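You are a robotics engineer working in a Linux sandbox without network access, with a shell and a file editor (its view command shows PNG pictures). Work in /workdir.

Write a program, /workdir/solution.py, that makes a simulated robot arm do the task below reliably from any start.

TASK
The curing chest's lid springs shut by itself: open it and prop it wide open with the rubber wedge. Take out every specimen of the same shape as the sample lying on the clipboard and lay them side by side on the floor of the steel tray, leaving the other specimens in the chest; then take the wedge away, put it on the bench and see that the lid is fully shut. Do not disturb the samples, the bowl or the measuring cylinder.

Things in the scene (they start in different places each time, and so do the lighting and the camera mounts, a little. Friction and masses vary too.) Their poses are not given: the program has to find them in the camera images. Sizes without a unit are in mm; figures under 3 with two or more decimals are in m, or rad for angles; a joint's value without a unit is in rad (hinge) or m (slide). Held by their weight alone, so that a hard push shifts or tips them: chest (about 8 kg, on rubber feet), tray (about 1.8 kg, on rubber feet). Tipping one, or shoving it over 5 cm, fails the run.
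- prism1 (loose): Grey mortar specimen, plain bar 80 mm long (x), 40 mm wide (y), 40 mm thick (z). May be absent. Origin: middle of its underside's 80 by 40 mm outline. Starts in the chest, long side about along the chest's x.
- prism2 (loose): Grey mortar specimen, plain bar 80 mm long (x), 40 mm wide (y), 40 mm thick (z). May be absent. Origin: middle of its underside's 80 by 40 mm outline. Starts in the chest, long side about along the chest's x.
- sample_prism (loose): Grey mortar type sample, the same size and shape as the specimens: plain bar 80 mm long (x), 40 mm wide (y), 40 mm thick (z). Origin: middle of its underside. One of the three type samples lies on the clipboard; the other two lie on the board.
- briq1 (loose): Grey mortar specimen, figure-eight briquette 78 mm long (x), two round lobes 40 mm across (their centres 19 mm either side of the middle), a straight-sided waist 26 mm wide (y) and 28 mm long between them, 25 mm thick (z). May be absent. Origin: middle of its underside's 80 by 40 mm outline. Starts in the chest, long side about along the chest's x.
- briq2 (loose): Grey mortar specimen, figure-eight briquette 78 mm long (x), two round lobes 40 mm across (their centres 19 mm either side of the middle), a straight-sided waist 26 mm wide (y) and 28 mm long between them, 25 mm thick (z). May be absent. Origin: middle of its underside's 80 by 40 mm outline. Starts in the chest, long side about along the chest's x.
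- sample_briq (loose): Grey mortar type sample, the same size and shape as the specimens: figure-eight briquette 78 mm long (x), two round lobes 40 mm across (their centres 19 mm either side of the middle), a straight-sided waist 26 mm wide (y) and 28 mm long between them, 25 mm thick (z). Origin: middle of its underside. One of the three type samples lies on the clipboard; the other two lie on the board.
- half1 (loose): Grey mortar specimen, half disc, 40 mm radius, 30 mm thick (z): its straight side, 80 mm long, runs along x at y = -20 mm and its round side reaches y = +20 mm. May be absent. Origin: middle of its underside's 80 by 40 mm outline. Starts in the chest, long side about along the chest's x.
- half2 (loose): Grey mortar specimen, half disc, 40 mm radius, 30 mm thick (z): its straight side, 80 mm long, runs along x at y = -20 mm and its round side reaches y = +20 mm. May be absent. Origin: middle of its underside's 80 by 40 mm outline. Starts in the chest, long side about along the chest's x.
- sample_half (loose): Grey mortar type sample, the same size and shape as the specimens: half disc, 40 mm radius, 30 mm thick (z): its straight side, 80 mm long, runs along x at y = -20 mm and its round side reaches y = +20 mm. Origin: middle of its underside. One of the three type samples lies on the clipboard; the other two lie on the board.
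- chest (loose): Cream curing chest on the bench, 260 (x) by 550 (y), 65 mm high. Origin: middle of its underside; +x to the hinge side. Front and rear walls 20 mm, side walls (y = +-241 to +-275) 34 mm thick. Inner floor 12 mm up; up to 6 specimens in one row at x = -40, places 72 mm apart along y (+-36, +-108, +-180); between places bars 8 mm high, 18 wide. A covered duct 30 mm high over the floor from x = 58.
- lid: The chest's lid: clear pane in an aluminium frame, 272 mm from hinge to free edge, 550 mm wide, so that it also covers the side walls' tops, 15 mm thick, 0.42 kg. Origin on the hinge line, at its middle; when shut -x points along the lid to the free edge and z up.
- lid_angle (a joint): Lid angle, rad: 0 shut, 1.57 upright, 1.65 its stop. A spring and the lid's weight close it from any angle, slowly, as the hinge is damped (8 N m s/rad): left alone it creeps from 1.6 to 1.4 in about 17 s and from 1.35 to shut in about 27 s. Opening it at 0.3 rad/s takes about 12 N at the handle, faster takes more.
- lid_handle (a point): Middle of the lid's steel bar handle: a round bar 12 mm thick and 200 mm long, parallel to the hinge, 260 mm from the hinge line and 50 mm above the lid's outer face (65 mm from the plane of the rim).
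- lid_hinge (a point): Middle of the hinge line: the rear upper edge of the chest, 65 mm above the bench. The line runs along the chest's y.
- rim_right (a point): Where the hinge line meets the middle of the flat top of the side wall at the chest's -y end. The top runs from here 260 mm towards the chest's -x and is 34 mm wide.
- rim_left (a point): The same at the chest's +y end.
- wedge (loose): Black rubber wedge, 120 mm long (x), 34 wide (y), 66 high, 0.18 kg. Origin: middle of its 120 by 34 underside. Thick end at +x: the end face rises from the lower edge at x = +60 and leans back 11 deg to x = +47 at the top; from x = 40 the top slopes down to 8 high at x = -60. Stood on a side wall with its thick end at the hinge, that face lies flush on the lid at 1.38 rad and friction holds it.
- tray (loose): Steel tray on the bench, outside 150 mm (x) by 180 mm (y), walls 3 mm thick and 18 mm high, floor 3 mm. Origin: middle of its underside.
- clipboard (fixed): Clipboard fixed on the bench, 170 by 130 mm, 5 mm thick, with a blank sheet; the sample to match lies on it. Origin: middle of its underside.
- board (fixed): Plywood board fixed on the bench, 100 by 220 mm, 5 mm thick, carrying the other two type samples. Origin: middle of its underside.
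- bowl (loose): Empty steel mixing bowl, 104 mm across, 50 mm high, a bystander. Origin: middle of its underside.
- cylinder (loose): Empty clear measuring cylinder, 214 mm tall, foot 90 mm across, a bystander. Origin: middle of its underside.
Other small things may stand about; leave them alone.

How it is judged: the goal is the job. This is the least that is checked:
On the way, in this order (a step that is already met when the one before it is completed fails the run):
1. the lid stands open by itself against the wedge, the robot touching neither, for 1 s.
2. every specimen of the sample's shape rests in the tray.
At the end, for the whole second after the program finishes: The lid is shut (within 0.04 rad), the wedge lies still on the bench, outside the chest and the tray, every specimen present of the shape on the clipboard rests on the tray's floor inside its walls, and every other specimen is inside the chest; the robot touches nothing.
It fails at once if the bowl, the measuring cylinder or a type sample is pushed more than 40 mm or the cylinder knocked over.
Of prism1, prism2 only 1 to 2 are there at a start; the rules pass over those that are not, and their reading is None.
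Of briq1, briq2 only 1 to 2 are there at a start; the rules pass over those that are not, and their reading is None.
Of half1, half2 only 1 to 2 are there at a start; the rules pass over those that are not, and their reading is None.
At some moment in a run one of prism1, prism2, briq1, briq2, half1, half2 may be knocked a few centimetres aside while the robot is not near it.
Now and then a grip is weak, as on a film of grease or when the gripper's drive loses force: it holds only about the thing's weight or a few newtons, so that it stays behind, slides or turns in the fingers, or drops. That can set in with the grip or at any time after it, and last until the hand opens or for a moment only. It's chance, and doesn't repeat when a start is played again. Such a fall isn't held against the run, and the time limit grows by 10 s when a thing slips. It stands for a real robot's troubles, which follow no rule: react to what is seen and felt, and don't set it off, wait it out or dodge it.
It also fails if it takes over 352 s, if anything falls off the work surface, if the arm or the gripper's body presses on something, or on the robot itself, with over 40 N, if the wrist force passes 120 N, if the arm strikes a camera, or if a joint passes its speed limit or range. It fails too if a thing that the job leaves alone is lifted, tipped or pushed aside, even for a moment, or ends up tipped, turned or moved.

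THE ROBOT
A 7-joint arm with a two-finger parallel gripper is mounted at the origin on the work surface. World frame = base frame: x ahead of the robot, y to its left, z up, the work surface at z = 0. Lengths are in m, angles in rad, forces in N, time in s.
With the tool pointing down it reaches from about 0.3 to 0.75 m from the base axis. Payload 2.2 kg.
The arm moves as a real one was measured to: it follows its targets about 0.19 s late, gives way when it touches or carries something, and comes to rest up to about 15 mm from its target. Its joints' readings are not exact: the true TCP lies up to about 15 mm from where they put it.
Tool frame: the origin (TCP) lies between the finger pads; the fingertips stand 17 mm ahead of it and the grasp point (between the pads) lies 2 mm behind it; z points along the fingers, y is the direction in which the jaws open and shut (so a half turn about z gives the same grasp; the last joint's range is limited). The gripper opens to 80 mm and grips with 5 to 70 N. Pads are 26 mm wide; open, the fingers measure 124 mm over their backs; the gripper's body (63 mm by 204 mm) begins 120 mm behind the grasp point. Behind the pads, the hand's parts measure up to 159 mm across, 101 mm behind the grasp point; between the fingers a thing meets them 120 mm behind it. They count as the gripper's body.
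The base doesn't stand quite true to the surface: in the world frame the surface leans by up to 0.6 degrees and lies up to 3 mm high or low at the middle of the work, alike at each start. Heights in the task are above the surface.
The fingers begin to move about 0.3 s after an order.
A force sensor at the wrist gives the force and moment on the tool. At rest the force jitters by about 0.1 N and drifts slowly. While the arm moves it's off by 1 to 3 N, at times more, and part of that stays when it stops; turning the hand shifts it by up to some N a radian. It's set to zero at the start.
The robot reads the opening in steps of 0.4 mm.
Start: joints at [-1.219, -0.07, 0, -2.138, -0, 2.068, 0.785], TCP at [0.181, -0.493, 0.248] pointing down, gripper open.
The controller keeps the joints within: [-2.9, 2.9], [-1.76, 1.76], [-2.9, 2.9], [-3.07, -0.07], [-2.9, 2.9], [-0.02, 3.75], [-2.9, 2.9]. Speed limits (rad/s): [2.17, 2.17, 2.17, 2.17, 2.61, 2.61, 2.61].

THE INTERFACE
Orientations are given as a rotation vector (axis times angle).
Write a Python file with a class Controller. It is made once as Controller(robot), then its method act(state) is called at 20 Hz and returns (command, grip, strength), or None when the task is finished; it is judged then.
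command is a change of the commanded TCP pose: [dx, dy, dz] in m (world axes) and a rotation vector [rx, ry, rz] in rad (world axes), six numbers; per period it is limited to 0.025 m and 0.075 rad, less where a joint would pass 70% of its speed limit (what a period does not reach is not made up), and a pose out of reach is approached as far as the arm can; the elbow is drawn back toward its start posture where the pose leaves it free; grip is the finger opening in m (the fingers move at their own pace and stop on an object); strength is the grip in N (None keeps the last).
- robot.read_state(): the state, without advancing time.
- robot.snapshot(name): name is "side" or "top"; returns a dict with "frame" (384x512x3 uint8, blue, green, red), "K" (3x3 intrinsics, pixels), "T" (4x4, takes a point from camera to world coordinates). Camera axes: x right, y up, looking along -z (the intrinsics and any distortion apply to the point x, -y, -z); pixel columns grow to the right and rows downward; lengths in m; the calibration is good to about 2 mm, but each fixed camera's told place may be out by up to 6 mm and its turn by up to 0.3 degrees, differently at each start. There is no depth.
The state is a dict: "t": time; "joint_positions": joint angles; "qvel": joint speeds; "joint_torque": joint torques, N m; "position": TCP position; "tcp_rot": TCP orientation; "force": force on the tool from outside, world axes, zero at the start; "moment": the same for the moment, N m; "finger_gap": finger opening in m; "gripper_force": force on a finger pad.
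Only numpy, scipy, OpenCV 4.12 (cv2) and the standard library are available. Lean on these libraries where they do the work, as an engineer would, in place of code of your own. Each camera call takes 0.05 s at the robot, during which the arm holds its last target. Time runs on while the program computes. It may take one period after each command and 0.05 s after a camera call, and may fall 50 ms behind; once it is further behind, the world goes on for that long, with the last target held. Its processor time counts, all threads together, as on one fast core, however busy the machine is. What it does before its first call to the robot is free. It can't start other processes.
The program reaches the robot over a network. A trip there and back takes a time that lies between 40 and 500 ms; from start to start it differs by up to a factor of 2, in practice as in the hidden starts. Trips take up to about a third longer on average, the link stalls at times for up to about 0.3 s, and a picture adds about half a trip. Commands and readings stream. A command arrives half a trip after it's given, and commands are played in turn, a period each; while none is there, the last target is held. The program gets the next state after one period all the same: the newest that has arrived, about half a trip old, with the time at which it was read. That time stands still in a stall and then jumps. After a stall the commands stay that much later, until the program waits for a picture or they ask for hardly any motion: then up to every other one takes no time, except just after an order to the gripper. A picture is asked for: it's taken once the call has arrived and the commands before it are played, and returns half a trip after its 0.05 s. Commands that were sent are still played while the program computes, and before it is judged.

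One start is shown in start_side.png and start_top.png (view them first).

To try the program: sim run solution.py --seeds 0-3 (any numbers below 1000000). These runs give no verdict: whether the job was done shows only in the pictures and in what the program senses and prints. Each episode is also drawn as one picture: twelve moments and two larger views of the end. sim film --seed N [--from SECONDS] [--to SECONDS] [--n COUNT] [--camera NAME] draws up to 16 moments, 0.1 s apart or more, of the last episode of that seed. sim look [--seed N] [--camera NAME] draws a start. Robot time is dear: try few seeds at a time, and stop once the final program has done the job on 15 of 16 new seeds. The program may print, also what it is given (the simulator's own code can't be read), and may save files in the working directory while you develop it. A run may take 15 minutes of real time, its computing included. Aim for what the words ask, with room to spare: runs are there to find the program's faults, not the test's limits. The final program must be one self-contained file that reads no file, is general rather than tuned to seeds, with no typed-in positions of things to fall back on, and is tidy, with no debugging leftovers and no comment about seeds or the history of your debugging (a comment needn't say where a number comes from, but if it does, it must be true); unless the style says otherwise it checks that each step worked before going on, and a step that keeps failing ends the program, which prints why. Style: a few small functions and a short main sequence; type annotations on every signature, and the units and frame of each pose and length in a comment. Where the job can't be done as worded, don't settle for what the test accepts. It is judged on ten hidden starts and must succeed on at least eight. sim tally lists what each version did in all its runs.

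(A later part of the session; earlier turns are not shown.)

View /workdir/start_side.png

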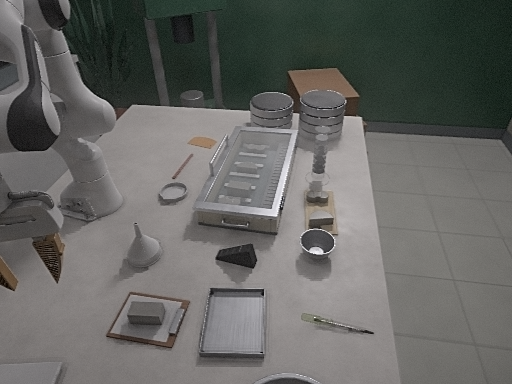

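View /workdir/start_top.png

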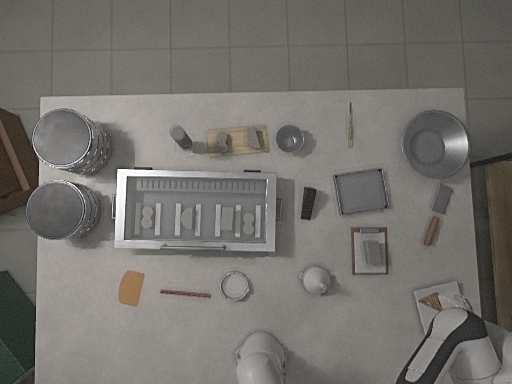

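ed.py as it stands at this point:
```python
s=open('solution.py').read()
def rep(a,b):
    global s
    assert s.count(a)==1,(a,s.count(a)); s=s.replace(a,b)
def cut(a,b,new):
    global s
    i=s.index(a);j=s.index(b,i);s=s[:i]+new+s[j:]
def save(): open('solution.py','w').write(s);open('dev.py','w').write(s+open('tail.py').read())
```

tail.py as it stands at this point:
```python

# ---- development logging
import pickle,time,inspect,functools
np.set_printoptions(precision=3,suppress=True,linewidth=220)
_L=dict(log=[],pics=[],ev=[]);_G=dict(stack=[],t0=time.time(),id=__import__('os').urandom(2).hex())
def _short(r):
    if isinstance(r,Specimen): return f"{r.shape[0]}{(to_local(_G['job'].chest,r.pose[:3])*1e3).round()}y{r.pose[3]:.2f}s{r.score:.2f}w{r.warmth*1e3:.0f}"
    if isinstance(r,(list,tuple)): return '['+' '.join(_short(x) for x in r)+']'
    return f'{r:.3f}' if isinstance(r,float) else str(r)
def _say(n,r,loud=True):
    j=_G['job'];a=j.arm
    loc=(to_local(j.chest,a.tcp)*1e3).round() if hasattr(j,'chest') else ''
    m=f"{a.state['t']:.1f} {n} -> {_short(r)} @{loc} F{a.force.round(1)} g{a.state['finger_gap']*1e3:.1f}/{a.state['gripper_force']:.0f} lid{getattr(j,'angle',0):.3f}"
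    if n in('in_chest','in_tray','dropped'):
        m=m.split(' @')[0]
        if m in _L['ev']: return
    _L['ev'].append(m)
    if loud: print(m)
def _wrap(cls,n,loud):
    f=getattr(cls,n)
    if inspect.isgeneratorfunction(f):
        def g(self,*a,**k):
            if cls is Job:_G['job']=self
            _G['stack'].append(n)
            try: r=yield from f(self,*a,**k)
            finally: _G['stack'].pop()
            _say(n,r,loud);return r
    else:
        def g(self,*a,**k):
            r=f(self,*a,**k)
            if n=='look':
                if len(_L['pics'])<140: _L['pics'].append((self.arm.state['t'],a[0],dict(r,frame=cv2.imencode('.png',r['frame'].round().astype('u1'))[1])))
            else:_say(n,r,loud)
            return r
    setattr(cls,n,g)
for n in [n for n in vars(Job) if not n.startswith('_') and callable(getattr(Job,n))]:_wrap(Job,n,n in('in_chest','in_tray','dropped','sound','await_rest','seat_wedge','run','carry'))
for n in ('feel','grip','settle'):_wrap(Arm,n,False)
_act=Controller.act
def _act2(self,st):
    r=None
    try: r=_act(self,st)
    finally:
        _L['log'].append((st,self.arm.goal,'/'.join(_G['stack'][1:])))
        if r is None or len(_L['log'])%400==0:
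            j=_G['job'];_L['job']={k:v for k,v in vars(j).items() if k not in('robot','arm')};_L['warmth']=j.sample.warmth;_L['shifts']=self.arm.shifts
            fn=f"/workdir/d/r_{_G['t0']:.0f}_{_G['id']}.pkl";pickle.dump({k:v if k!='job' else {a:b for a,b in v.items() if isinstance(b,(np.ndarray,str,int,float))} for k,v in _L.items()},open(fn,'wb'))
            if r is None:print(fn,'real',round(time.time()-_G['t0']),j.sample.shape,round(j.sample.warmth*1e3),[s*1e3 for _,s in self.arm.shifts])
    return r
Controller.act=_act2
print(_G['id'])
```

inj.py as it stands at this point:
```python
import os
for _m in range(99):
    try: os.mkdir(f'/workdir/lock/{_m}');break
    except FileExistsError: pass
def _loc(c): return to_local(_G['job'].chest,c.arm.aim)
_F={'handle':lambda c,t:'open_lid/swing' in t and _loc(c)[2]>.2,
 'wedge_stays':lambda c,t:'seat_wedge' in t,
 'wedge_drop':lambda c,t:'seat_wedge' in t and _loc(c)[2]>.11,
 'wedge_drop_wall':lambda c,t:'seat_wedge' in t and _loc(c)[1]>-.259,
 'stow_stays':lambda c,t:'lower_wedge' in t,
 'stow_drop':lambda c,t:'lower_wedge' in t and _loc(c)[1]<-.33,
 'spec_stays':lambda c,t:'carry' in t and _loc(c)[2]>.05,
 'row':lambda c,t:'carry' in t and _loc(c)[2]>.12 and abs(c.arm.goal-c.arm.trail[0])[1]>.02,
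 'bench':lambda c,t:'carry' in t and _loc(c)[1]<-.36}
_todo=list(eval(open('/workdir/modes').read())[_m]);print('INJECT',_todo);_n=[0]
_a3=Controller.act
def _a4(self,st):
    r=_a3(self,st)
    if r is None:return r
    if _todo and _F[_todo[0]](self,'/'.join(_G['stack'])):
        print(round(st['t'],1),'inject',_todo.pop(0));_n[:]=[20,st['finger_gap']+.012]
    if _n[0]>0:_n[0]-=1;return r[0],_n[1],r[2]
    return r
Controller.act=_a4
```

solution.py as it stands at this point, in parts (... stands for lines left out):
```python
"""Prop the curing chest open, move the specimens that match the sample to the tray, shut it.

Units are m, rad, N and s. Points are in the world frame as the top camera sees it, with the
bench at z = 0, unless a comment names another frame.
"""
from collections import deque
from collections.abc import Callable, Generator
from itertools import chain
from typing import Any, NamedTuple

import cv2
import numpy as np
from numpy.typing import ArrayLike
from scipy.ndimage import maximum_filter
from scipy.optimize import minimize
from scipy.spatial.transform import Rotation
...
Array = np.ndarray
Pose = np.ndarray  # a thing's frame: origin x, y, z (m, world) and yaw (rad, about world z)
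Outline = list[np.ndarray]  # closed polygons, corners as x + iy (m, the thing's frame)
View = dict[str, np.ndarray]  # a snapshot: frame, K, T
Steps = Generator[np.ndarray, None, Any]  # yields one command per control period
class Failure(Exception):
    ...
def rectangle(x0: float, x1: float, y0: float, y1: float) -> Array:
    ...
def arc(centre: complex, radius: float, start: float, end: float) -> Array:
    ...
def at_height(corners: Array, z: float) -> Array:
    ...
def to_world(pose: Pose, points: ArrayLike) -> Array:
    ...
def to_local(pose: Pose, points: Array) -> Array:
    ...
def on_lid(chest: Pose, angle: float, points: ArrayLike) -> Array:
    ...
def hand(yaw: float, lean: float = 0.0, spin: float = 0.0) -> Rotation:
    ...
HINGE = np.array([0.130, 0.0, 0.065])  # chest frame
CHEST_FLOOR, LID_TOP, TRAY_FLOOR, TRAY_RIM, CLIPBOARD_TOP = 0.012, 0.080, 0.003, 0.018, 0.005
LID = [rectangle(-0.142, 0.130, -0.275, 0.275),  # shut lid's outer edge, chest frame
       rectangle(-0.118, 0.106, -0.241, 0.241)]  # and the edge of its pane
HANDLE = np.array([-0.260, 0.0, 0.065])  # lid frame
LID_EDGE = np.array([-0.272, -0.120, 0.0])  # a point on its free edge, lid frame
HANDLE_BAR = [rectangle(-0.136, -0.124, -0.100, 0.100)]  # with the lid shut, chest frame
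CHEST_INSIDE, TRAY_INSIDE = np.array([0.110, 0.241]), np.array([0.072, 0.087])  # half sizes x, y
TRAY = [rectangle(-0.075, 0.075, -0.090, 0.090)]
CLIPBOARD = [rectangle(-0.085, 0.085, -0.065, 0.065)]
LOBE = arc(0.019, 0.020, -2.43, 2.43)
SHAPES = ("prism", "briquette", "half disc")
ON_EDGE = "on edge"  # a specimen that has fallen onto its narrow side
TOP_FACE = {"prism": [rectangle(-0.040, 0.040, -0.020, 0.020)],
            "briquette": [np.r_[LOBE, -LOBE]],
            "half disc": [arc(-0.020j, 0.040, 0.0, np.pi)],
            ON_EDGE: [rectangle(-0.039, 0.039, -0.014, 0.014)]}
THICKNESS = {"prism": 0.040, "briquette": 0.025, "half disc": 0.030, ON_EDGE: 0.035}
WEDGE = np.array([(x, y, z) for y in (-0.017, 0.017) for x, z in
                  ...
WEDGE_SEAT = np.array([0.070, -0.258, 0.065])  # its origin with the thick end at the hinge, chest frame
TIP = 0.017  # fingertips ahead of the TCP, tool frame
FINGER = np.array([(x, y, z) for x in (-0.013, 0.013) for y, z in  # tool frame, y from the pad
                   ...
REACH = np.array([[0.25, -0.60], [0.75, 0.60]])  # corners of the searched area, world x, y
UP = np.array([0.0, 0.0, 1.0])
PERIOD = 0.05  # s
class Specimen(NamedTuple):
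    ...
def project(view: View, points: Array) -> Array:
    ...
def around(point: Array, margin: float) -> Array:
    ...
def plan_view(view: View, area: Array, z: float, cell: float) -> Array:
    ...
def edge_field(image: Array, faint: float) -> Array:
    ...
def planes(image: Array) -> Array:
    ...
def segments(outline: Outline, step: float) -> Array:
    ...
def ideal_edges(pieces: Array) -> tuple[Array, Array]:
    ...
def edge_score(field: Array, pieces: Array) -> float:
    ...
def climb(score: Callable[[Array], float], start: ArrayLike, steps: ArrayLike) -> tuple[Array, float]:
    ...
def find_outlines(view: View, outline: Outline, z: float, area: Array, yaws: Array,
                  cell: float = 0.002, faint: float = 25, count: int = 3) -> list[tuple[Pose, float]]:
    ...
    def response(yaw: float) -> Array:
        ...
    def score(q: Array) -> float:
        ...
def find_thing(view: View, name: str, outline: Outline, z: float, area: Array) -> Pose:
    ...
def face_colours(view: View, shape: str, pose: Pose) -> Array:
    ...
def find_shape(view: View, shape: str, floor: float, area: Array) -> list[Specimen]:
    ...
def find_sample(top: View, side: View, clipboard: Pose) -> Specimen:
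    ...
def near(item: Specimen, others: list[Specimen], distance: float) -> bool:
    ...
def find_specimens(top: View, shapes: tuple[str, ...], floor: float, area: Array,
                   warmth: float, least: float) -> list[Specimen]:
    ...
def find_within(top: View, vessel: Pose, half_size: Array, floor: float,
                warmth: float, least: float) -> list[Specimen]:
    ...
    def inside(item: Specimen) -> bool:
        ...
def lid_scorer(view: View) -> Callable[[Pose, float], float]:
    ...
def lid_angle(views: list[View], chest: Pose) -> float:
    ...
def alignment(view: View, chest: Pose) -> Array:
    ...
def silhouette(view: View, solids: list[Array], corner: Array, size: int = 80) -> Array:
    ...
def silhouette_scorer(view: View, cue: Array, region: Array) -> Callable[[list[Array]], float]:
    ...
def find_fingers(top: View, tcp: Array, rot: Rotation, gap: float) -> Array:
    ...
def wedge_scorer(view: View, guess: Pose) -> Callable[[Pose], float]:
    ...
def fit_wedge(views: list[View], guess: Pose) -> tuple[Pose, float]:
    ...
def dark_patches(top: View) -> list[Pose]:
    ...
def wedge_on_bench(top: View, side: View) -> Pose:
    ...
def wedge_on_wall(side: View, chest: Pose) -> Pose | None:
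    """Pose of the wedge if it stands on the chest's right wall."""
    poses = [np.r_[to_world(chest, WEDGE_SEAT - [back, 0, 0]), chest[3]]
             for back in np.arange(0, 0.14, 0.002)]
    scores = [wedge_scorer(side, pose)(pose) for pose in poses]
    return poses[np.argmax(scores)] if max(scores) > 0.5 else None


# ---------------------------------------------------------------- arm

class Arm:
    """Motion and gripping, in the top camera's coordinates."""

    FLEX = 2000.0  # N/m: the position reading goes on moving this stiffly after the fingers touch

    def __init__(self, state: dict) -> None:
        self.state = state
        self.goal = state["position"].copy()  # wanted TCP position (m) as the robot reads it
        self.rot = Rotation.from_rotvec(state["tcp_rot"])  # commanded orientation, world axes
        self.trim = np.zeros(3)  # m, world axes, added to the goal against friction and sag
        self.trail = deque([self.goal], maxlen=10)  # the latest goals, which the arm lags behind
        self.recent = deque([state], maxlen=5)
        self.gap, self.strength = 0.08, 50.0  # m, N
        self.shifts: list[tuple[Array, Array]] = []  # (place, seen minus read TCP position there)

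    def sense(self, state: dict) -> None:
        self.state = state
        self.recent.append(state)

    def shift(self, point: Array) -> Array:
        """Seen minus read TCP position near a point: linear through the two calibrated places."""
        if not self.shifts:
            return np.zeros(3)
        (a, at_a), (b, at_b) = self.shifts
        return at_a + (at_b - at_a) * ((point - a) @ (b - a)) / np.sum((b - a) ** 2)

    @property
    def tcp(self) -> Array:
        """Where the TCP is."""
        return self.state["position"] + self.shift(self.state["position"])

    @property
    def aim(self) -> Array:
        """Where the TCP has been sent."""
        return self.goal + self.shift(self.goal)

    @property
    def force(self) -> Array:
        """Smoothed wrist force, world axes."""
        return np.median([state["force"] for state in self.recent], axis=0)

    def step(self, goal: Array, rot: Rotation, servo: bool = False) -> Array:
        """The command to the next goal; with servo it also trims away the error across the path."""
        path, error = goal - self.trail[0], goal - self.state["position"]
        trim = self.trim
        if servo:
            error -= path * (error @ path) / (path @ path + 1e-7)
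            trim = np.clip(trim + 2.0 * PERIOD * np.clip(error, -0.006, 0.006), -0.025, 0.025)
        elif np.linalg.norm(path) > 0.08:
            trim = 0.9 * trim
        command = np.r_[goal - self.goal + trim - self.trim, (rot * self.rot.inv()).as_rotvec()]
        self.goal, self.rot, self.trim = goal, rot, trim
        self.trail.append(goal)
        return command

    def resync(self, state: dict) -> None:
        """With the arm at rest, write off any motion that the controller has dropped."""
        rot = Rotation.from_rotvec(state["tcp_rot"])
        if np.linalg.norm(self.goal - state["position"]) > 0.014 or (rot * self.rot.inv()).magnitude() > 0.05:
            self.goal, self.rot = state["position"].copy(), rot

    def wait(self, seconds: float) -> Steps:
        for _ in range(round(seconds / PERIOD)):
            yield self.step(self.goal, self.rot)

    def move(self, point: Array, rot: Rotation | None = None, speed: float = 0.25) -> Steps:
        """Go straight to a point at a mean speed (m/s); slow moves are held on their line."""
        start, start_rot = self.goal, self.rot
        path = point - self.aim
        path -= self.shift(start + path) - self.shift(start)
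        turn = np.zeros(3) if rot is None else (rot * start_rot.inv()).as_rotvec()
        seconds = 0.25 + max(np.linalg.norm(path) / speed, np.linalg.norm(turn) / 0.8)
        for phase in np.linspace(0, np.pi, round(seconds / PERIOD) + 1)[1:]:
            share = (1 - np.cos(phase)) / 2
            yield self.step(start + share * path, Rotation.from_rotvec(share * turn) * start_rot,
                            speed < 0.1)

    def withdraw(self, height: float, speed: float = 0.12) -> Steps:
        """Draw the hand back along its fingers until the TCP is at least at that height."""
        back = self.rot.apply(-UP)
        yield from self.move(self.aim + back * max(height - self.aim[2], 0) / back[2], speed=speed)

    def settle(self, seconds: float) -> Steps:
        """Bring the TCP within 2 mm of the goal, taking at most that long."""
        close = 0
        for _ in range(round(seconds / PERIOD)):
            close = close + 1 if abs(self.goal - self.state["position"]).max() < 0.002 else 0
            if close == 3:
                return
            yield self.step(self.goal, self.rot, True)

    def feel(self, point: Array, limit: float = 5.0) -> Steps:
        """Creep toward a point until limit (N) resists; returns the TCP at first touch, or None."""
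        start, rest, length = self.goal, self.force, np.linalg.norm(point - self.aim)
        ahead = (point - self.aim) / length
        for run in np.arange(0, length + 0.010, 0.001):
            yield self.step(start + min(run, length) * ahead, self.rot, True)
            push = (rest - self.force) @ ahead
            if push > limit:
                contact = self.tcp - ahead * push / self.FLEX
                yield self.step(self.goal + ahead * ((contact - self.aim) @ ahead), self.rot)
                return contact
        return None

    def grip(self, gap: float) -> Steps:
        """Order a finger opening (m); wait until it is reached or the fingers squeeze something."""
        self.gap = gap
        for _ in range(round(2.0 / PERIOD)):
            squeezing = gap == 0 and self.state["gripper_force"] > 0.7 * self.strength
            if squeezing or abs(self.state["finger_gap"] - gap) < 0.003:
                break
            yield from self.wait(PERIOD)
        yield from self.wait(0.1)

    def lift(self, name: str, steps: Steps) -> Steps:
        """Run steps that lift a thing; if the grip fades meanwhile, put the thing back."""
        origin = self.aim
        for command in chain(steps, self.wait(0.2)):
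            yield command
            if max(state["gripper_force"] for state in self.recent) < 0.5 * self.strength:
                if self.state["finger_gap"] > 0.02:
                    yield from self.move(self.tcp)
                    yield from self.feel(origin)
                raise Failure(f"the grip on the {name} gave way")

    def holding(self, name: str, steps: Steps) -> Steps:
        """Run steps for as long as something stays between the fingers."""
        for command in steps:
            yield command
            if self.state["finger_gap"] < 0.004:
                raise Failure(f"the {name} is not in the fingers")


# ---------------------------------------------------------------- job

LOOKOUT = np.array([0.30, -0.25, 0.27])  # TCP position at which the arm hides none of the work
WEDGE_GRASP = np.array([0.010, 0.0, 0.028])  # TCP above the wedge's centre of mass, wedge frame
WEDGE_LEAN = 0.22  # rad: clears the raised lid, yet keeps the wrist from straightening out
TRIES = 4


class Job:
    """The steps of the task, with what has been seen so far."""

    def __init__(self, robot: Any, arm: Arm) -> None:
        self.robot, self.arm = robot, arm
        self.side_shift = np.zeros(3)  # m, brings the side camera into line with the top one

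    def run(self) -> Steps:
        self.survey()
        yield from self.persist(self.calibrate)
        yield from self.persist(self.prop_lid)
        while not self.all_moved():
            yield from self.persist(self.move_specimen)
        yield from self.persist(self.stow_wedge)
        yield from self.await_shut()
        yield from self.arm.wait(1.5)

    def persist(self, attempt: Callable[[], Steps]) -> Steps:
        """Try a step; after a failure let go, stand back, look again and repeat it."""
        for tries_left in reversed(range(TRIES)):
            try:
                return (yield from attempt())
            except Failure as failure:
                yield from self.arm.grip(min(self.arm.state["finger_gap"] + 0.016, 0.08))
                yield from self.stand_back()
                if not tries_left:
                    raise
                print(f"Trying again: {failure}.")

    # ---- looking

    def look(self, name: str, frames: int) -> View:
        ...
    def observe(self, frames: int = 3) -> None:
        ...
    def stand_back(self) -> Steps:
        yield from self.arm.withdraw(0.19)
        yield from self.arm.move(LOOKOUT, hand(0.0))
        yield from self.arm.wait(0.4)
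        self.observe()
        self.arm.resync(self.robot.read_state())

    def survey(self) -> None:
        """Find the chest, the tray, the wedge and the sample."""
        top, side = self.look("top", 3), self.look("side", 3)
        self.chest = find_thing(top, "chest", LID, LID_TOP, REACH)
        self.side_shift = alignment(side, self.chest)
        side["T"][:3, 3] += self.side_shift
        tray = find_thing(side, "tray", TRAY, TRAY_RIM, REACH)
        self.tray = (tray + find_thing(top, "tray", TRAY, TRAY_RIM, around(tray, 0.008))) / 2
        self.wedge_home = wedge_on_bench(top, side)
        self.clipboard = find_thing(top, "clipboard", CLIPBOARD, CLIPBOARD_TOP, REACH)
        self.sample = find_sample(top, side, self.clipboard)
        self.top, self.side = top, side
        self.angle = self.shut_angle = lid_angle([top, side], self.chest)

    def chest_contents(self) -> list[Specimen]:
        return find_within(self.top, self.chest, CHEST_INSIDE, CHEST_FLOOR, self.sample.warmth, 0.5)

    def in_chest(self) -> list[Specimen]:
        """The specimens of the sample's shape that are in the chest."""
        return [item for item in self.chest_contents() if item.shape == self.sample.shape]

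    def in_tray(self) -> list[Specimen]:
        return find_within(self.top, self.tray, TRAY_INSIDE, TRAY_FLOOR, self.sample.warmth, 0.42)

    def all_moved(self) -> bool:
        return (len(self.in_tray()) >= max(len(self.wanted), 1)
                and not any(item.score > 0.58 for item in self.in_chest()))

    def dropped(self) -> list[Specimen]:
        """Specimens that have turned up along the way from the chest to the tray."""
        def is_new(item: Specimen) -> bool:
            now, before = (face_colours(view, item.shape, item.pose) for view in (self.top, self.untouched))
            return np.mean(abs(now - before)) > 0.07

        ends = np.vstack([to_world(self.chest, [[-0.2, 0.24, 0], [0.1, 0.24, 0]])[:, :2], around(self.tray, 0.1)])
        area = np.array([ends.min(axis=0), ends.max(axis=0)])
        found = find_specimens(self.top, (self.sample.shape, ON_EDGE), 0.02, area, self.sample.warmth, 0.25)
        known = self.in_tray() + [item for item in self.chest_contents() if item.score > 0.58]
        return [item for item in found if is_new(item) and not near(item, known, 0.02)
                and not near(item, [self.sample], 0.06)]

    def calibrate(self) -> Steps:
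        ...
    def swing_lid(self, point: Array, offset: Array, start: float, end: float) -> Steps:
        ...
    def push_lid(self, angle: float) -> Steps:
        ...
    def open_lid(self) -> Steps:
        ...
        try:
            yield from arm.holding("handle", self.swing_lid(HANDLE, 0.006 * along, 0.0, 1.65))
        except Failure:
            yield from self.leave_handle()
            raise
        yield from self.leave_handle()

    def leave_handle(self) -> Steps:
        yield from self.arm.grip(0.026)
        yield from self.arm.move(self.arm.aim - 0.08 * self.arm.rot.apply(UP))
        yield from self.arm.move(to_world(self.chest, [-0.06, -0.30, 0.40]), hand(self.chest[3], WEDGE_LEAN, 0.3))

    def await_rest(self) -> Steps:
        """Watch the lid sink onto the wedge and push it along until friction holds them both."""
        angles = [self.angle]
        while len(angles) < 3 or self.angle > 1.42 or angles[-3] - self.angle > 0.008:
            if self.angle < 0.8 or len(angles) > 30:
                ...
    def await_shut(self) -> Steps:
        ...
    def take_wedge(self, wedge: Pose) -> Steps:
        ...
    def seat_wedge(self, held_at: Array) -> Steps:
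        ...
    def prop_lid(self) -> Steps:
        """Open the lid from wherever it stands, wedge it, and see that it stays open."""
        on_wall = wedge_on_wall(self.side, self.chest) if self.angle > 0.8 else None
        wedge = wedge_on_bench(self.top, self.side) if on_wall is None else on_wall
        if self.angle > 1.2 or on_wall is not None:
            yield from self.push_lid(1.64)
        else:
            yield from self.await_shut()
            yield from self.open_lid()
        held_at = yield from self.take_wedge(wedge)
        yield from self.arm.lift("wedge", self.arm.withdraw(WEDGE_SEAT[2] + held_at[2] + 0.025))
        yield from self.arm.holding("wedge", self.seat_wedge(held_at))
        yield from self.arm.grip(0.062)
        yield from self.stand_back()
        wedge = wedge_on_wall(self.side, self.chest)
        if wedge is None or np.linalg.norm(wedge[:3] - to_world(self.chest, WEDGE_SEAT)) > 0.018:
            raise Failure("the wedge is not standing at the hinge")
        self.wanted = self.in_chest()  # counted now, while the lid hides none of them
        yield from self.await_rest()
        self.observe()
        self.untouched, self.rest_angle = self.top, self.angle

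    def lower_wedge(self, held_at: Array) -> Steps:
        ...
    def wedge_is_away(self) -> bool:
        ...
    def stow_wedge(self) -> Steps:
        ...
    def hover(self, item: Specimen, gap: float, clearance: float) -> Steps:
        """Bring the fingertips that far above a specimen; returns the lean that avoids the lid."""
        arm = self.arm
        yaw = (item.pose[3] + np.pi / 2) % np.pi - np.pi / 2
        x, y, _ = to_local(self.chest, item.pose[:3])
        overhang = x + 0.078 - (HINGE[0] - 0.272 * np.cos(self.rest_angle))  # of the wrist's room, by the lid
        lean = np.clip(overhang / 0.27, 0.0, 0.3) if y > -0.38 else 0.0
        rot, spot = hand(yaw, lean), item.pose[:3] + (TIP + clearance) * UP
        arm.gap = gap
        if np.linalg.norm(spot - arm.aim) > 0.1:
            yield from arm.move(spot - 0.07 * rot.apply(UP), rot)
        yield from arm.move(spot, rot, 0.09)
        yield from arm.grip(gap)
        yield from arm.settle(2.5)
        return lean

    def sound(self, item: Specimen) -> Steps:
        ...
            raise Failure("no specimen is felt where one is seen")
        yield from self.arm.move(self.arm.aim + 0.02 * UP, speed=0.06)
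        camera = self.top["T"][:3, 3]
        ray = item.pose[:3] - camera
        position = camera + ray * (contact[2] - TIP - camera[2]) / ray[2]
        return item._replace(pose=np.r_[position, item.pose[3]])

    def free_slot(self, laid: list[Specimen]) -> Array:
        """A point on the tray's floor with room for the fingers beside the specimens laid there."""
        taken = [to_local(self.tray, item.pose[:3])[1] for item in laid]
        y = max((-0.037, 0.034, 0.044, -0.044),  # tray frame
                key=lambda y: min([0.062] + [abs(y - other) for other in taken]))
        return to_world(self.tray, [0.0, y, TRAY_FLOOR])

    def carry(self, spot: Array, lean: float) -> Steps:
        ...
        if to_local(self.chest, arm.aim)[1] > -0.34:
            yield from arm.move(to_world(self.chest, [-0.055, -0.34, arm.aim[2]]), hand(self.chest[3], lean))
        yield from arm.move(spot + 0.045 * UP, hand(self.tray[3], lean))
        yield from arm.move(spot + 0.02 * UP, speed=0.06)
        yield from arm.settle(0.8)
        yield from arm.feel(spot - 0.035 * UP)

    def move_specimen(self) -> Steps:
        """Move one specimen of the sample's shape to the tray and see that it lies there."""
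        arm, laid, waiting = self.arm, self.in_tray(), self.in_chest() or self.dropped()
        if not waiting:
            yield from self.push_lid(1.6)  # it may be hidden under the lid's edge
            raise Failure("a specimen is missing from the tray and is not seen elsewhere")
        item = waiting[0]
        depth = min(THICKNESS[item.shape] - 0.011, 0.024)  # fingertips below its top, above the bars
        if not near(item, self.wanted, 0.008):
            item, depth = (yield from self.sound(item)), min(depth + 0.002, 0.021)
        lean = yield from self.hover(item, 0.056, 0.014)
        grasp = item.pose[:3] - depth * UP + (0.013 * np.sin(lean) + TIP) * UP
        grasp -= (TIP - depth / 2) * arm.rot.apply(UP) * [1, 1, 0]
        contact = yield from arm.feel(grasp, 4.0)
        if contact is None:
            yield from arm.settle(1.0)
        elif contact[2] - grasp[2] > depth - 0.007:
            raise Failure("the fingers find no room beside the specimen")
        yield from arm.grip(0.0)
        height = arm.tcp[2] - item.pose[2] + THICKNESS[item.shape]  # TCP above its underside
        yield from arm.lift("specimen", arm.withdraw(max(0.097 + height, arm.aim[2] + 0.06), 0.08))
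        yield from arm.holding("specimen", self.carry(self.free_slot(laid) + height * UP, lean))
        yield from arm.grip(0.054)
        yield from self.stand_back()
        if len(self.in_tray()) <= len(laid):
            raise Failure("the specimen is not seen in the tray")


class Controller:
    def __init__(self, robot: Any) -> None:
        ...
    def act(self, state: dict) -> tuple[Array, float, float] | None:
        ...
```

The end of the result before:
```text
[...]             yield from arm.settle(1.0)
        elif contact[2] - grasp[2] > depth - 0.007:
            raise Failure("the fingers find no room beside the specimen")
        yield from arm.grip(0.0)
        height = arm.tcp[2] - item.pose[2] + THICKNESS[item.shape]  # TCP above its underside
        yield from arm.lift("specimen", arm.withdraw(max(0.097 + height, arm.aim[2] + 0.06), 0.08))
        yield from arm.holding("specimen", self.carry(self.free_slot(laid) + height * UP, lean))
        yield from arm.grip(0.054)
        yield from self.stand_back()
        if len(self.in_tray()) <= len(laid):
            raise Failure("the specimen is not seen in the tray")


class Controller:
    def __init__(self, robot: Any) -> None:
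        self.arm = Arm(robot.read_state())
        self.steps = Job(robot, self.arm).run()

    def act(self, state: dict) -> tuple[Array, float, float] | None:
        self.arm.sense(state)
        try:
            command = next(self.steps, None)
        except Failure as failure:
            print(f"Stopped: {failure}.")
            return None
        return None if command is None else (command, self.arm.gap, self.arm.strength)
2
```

```bash
cd /workdir; python3 - <<'E'
from ed import *
rep('''    """The steps of the task, with what has been seen so far."""
''','''    """The steps of the task, with what has been seen so far."""

    top: View  # the latest pictures
    side: View
    untouched: View  # from the top, before the first specimen was picked
    chest: Pose
    tray: Pose
    wedge_home: Pose  # where the wedge stood at the start
    sample: Specimen
    wanted: list[Specimen]  # the specimens to move, as first seen
    laid: list[Specimen]  # those last seen in the tray
    waiting: list[Specimen]  # those last seen in the chest
    angle: float  # rad: the lid in the latest pictures,
    shut_angle: float  # as it reads when shut,
    rest_angle: float  # and at rest on the wedge
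''')
rep('''        self.clipboard = find_thing(top, "clipboard", CLIPBOARD, CLIPBOARD_TOP, REACH)
        self.sample = find_sample(top, side, self.clipboard)
''','''        self.sample = find_sample(top, side, find_thing(top, "clipboard", CLIPBOARD, CLIPBOARD_TOP, REACH))
''')
cut('    def in_chest','    def dropped','''    def take_stock(self) -> None:
        """Find the specimens of the sample's shape in the chest, and those in the tray."""
        self.waiting = [item for item in self.chest_contents() if item.shape == self.sample.shape]
        self.laid = find_within(self.top, self.tray, TRAY_INSIDE, TRAY_FLOOR, self.sample.warmth, 0.42)

    def all_moved(self) -> bool:
        return len(self.laid) >= max(len(self.wanted), 1) and all(item.score < SURE for item in self.waiting)

''')
rep('self.in_tray() + [item for item in self.chest_contents() if item.score > 0.58]','self.laid + [item for item in self.chest_contents() if item.score > SURE]')
rep('TRIES = 4','SURE = 0.58  # a specimen\'s score above which it is no trick of the shadows\nTRIES = 4')
rep('''        ends = np.vstack([to_world(self.chest, [[-0.2, 0.24, 0], [0.1, 0.24, 0]])[:, :2], around(self.tray, 0.1)])
''','''        left_end = to_world(self.chest, [[-0.2, 0.24, 0], [0.1, 0.24, 0]])
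        ends = np.vstack([left_end[:, :2], around(self.tray, 0.1)])
''')
rep('''        self.wanted = self.in_chest()  # counted''','''        self.take_stock()
        self.wanted = self.waiting  # counted''')
rep('''        self.observe()
        self.untouched''','''        self.observe()
        self.take_stock()
        self.untouched''')
rep('''    def persist(self, attempt: Callable[[], Steps]) -> Steps:
        """Try a step; after a failure let go, stand back, look again and repeat it."""''','''    def persist(self, attempt: Callable[[], Steps], review: Callable[[], None] | None = None) -> Steps:
        """Try a step; after a failure let go, stand back, review new pictures and repeat it."""''')
rep('''                print(f"Trying again: {failure}.")
''','''                print(f"Trying again: {failure}.")
                if review:
                    review()
''')
rep('self.persist(self.move_specimen)','self.persist(self.move_specimen, self.take_stock)')
rep('''        yield from self.arm.wait(1.5)
''','''        yield from self.arm.wait(1.5)
        print(f"Done: {len(self.laid)} x {self.sample.shape} in the tray; "
              f"the wedge held the lid at {self.rest_angle:.2f} rad.")
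''')
cut('    def move_specimen','class Controller','''    def pick(self, item: Specimen) -> Steps:
        """Lift a specimen; returns the hand's lean and the TCP's height above its underside."""
        arm = self.arm
        depth = min(THICKNESS[item.shape] - 0.011, 0.024)  # fingertips below its top, above the bars
        if not near(item, self.wanted, 0.008):
            item, depth = (yield from self.sound(item)), min(depth + 0.002, 0.021)
        lean = yield from self.hover(item, 0.054, 0.014)
        grasp = item.pose[:3] + (TIP - depth + 0.013 * np.sin(lean)) * UP
        grasp -= (TIP - depth / 2) * arm.rot.apply(UP) * [1, 1, 0]
        contact = yield from arm.feel(grasp, 4.0)
        if contact is None:
            yield from arm.settle(1.0)
        elif contact[2] - grasp[2] > depth - 0.007:
            raise Failure("the fingers find no room beside the specimen")
        yield from arm.grip(0.0)
        height = arm.tcp[2] - item.pose[2] + THICKNESS[item.shape]
        yield from arm.lift("specimen", arm.withdraw(max(0.097 + height, arm.aim[2] + 0.06), 0.08))
        return lean, height

    def move_specimen(self) -> Steps:
        """Move one specimen of the sample's shape to the tray and see that it lies there."""
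        candidates, count = self.waiting or self.dropped(), len(self.laid)
        if not candidates:
            yield from self.push_lid(1.6)  # it may be hidden under the lid's edge
            raise Failure("a specimen is missing from the tray and is not seen elsewhere")
        lean, height = yield from self.pick(candidates[0])
        yield from self.arm.holding("specimen", self.carry(self.free_slot() + height * UP, lean))
        yield from self.arm.grip(0.054)
        yield from self.stand_back()
        self.take_stock()
        if len(self.laid) <= count:
            raise Failure("the specimen is not seen in the tray")


''')
rep('''        candidates, count =''','''        if self.all_moved():  # the last one has slipped from the fingers into the tray
            return
        candidates, count =''')
rep('def free_slot(self, laid: list[Specimen])','def free_slot(self)');rep('[1] for item in laid]','[1] for item in self.laid]')
rep('''    def leave_handle(self) -> Steps:
        yield from self.arm.grip(0.026)
        yield from self.arm.move(self.arm.aim - 0.08 * self.arm.rot.apply(UP))
        yield from self.arm.move(to''','''    def leave_handle(self) -> Steps:
        arm = self.arm
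        yield from arm.grip(0.026)
        yield from arm.move(arm.aim - 0.08 * arm.rot.apply(UP))
        yield from arm.move(to''')
rep('''        overhang = x + 0.078 - (HINGE[0] - 0.272 * np.cos(self.rest_angle))  # of the wrist's room, by the lid
        lean = np.clip(overhang / 0.27, 0.0, 0.3) if y > -0.38 else 0.0
''','''        edge = HINGE[0] + LID_EDGE[0] * np.cos(self.rest_angle)  # x of the lid's free edge, chest frame
        # The wrist, 0.27 m up the hand, needs 0.078 m of room in front of that edge.
        lean = np.clip((x + 0.078 - edge) / 0.27, 0.0, 0.3) if y > -0.38 else 0.0
''')
rep('''bench at z = 0, unless a comment names another frame.
''','''bench at z = 0, unless a comment names another frame; those passed to to_world(pose, ...) are in
that pose's frame. An area is a pair of opposite corners (world x, y).
''')
save()
s=open('tail.py').read().replace("'in_chest','in_tray','dropped','sound'","'take_stock','dropped','sound'").replace("    j=_G['job'];a=j.arm\n","    j=_G['job'];a=j.arm\n    if n=='take_stock':r=[j.waiting,j.laid]\n");open('tail.py','w').write(s)
E
sed -i "s/_n\[:\]=\[20,st\['finger_gap'\]+.012\]/_n[:]=[34,max(st['finger_gap']+.012,.045)]/; s/'carry' in t and _loc(c)\[2\]>.05/'pick' in t and c.arm.state['gripper_force']>40 and _loc(c)[2]>.05/" inj.py
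echo "[('handle',),('spec_stays',)]" > modes; rm -rf lock; mkdir lock; cat solution.py tail.py inj.py > devi.py; time sim run devi.py --seeds 13-14
```

```text
seed 13: stopped at 249.80 s: the arm or the gripper's body pressed on something with over 40 N (gripper body/arm wrist3 on lid_c0) (249.8 s, 15.88 s of it while the program computed)
  peaks (forces smoothed over 0.04 s; joint_speed as a share of its limit): {'wrist_N': 44.03, 'joint_speed': 0.55}
  printed:
    f4b0
    INJECT ['spec_stays']
    51.2 seat_wedge -> None @[  84. -259.   93.] F[-4.7 -0.3  6.7] g32.1/50 lid0.010
    55.4 take_stock -> [[h[ -36. -105.   42.]y6.22s0.79w62 h[-35. 107.  42.]y0.00s0.78w62 h[-38. 185.  42.]y-0.00s0.50w62] []] @[-202. -511.  268.] F[ 0.3 -1.1 -0.7] g62.2/0 lid1.550
    105.3 await_rest -> None @[-207. -513.  270.] F[ 0.4 -0.3 -0.1] g62.2/0 lid1.135
    105.3 take_stock -> [[h[ -36. -106.   42.]y6.23s0.76w63 h[-35. 107.  42.]y0.05s0.63w61] []] @[-207. -513.  270.] F[ 0.4 -0.3 -0.1] g62.2/0 lid1.135
    114.7 inject spec_stays
    Trying again: the grip on the specimen gave way.
    122.3 take_stock -> [[h[ -23. -103.   42.]y6.08s0.65w61 h[-35. 107.  42.]y0.05s0.63w61] []] @[-206. -505.  267.] F[ 0.5 -0.1  0.1] g52.0/0 lid1.135
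    132.8 sound -> h[ -23. -104.   47.]y6.08s0.65w61 @[ -19. -102.   66.] F[ 0.1 -0.2 -0.7] g5.9/0 lid1.135
    146.2 carry -> None @[  58. -638.   36.] F[-0.6 -0.   4.3] g37.1/50 lid1.135
    150.4 take_stock -> [[h[-35. 107.  42.]y0.00s0.63w60] [h[  65. -631.   33.]y6.19s0.59w61]] @[-197. -511.  271.] F[ 0.2 -0.7  0.4] g54.0/0 lid1.135
    Trying again: the grip on the specimen gave way.
    167.1 take_stock -> [[h[-34. 108.  42.]y0.00s0.63w61] [h[  71. -630.   33.]y6.17s0.60w60]] @[-209. -508.  266.] F[ 0.1 -0.9  0.2] g54.7/0 lid1.130
    184.9 carry -> None @[  67. -568.   36.] F[-1.5  0.1  5.4] g35.6/50 lid1.130
    189.2 take_stock -> [[] [h[  65. -631.   33.]y6.19s0.67w61 h[  78. -561.   33.]y6.14s0.61w61]] @[-189. -514.  267.] F[-2.1 -1.  -0.2] g54.0/0 lid1.130
    189.2 dropped -> []
    Trying again: a specimen is missing from the tray and is not seen elsewhere.
    202.3 take_stock -> [[h[-38. 184.  42.]y-0.00s0.51w63] [h[  65. -631.   33.]y6.20s0.64w62 h[  81. -560.   33.]y6.15s0.61w60]] @[-205. -510.  264.] F[-0.1 -0.8 -0.3] g70.0/0 lid1.560
    219.6 carry -> None @[  62. -647.   64.] F[-1.8  1.5 12.7] g37.5/50 lid1.560
    223.7 take_stock -> [[] [p[  74. -651.   43.]y3.02s0.65w61 h[  81. -560.   33.]y6.13s0.61w61]] @[-192. -516.  266.] F[-0.6  0.7  0. ] g54.0/0 lid1.135
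    Trying again: the specimen is not seen in the tray.
    227.3 take_stock -> [[] [p[  74. -651.   43.]y3.01s0.64w61 h[  79. -561.   33.]y6.14s0.60w62]] @[-204. -510.  266.] F[-0.  -0.3 -0.4] g70.0/0 lid1.125
    227.3 dropped -> []
    Trying again: a specimen is missing from the tray and is not seen elsewhere.
    240.5 take_stock -> [[] [p[  74. -651.   43.]y3.01s0.65w62 h[  77. -561.   33.]y6.14s0.59w61]] @[-205. -510.  264.] F[-0.1 -0.7  0. ] g80.2/0 lid1.555
    240.5 dropped -> [o[ 127. -121.   55.]y1.53s0.36w84]
seed 14: ran (212.15 s, 12.55 s of it while the program computed)
  peaks (forces smoothed over 0.04 s; joint_speed as a share of its limit): {'wrist_N': 22.15, 'joint_speed': 0.5}
  printed:
    af9c
    INJECT ['handle']
    32.3 inject handle
    Trying again: the grip on the wedge gave way.
    72.2 seat_wedge -> None @[  83. -258.   93.] F[-4.5  0.3  7.8] g31.7/50 lid1.600
    76.4 take_stock -> [[p[ -42. -179.   52.]y0.08s0.81w77 p[-31.  38.  52.]y0.13s0.74w74] []] @[-264. -448.  268.] F[-0.3  0.   0. ] g62.2/0 lid1.575
    123.9 await_rest -> None @[-270. -449.  269.] F[ 0.1 -0.1 -0.4] g62.2/0 lid1.020
    123.9 take_stock -> [[p[ -42. -179.   52.]y0.10s0.77w74 p[-32.  37.  52.]y0.11s0.54w69] []] @[-270. -449.  269.] F[ 0.1 -0.1 -0.4] g62.2/0 lid1.020
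    141.6 carry -> None @[  -9. -625.   40.] F[-0.9  0.3  3.2] g37.1/50 lid1.020
    146.0 take_stock -> [[p[-32.  38.  52.]y0.12s0.54w69] [p[   1. -622.   43.]y0.05s0.64w76]] @[-257. -450.  271.] F[-0.4  0.1  0.4] g54.0/0 lid1.020
    163.4 carry -> None @[  -6. -556.   40.] F[-0.8  0.4  2. ] g37.1/50 lid1.020
    167.5 take_stock -> [[] [p[  -0. -623.   43.]y0.06s0.76w76 p[   4. -552.   43.]y0.07s0.68w76]] @[-258. -450.  271.] F[-1.   0.4  0.4] g54.0/0 lid1.020
    Done: 2 x prism in the tray; the wedge held the lid at 1.02 rad.
    210.7 run -> None @[-269. -449.  269.] F[-0.2  0.  -0.1] g62.2/0 lid0.000
    /workdir/d/r_1799223117_af9c.pkl real 702 prism 79 [array([-4.891,  6.09 , -3.93 ]), array([-4.691,  2.079, -4.781])]
seed 13 drawn, picture: /workdir/pics/film_40_13.png
seed 14 drawn, picture: /workdir/pics/film_40_14.png
2 run

real	13m39.070s
user	0m0.064s
sys	0m0.026s
```

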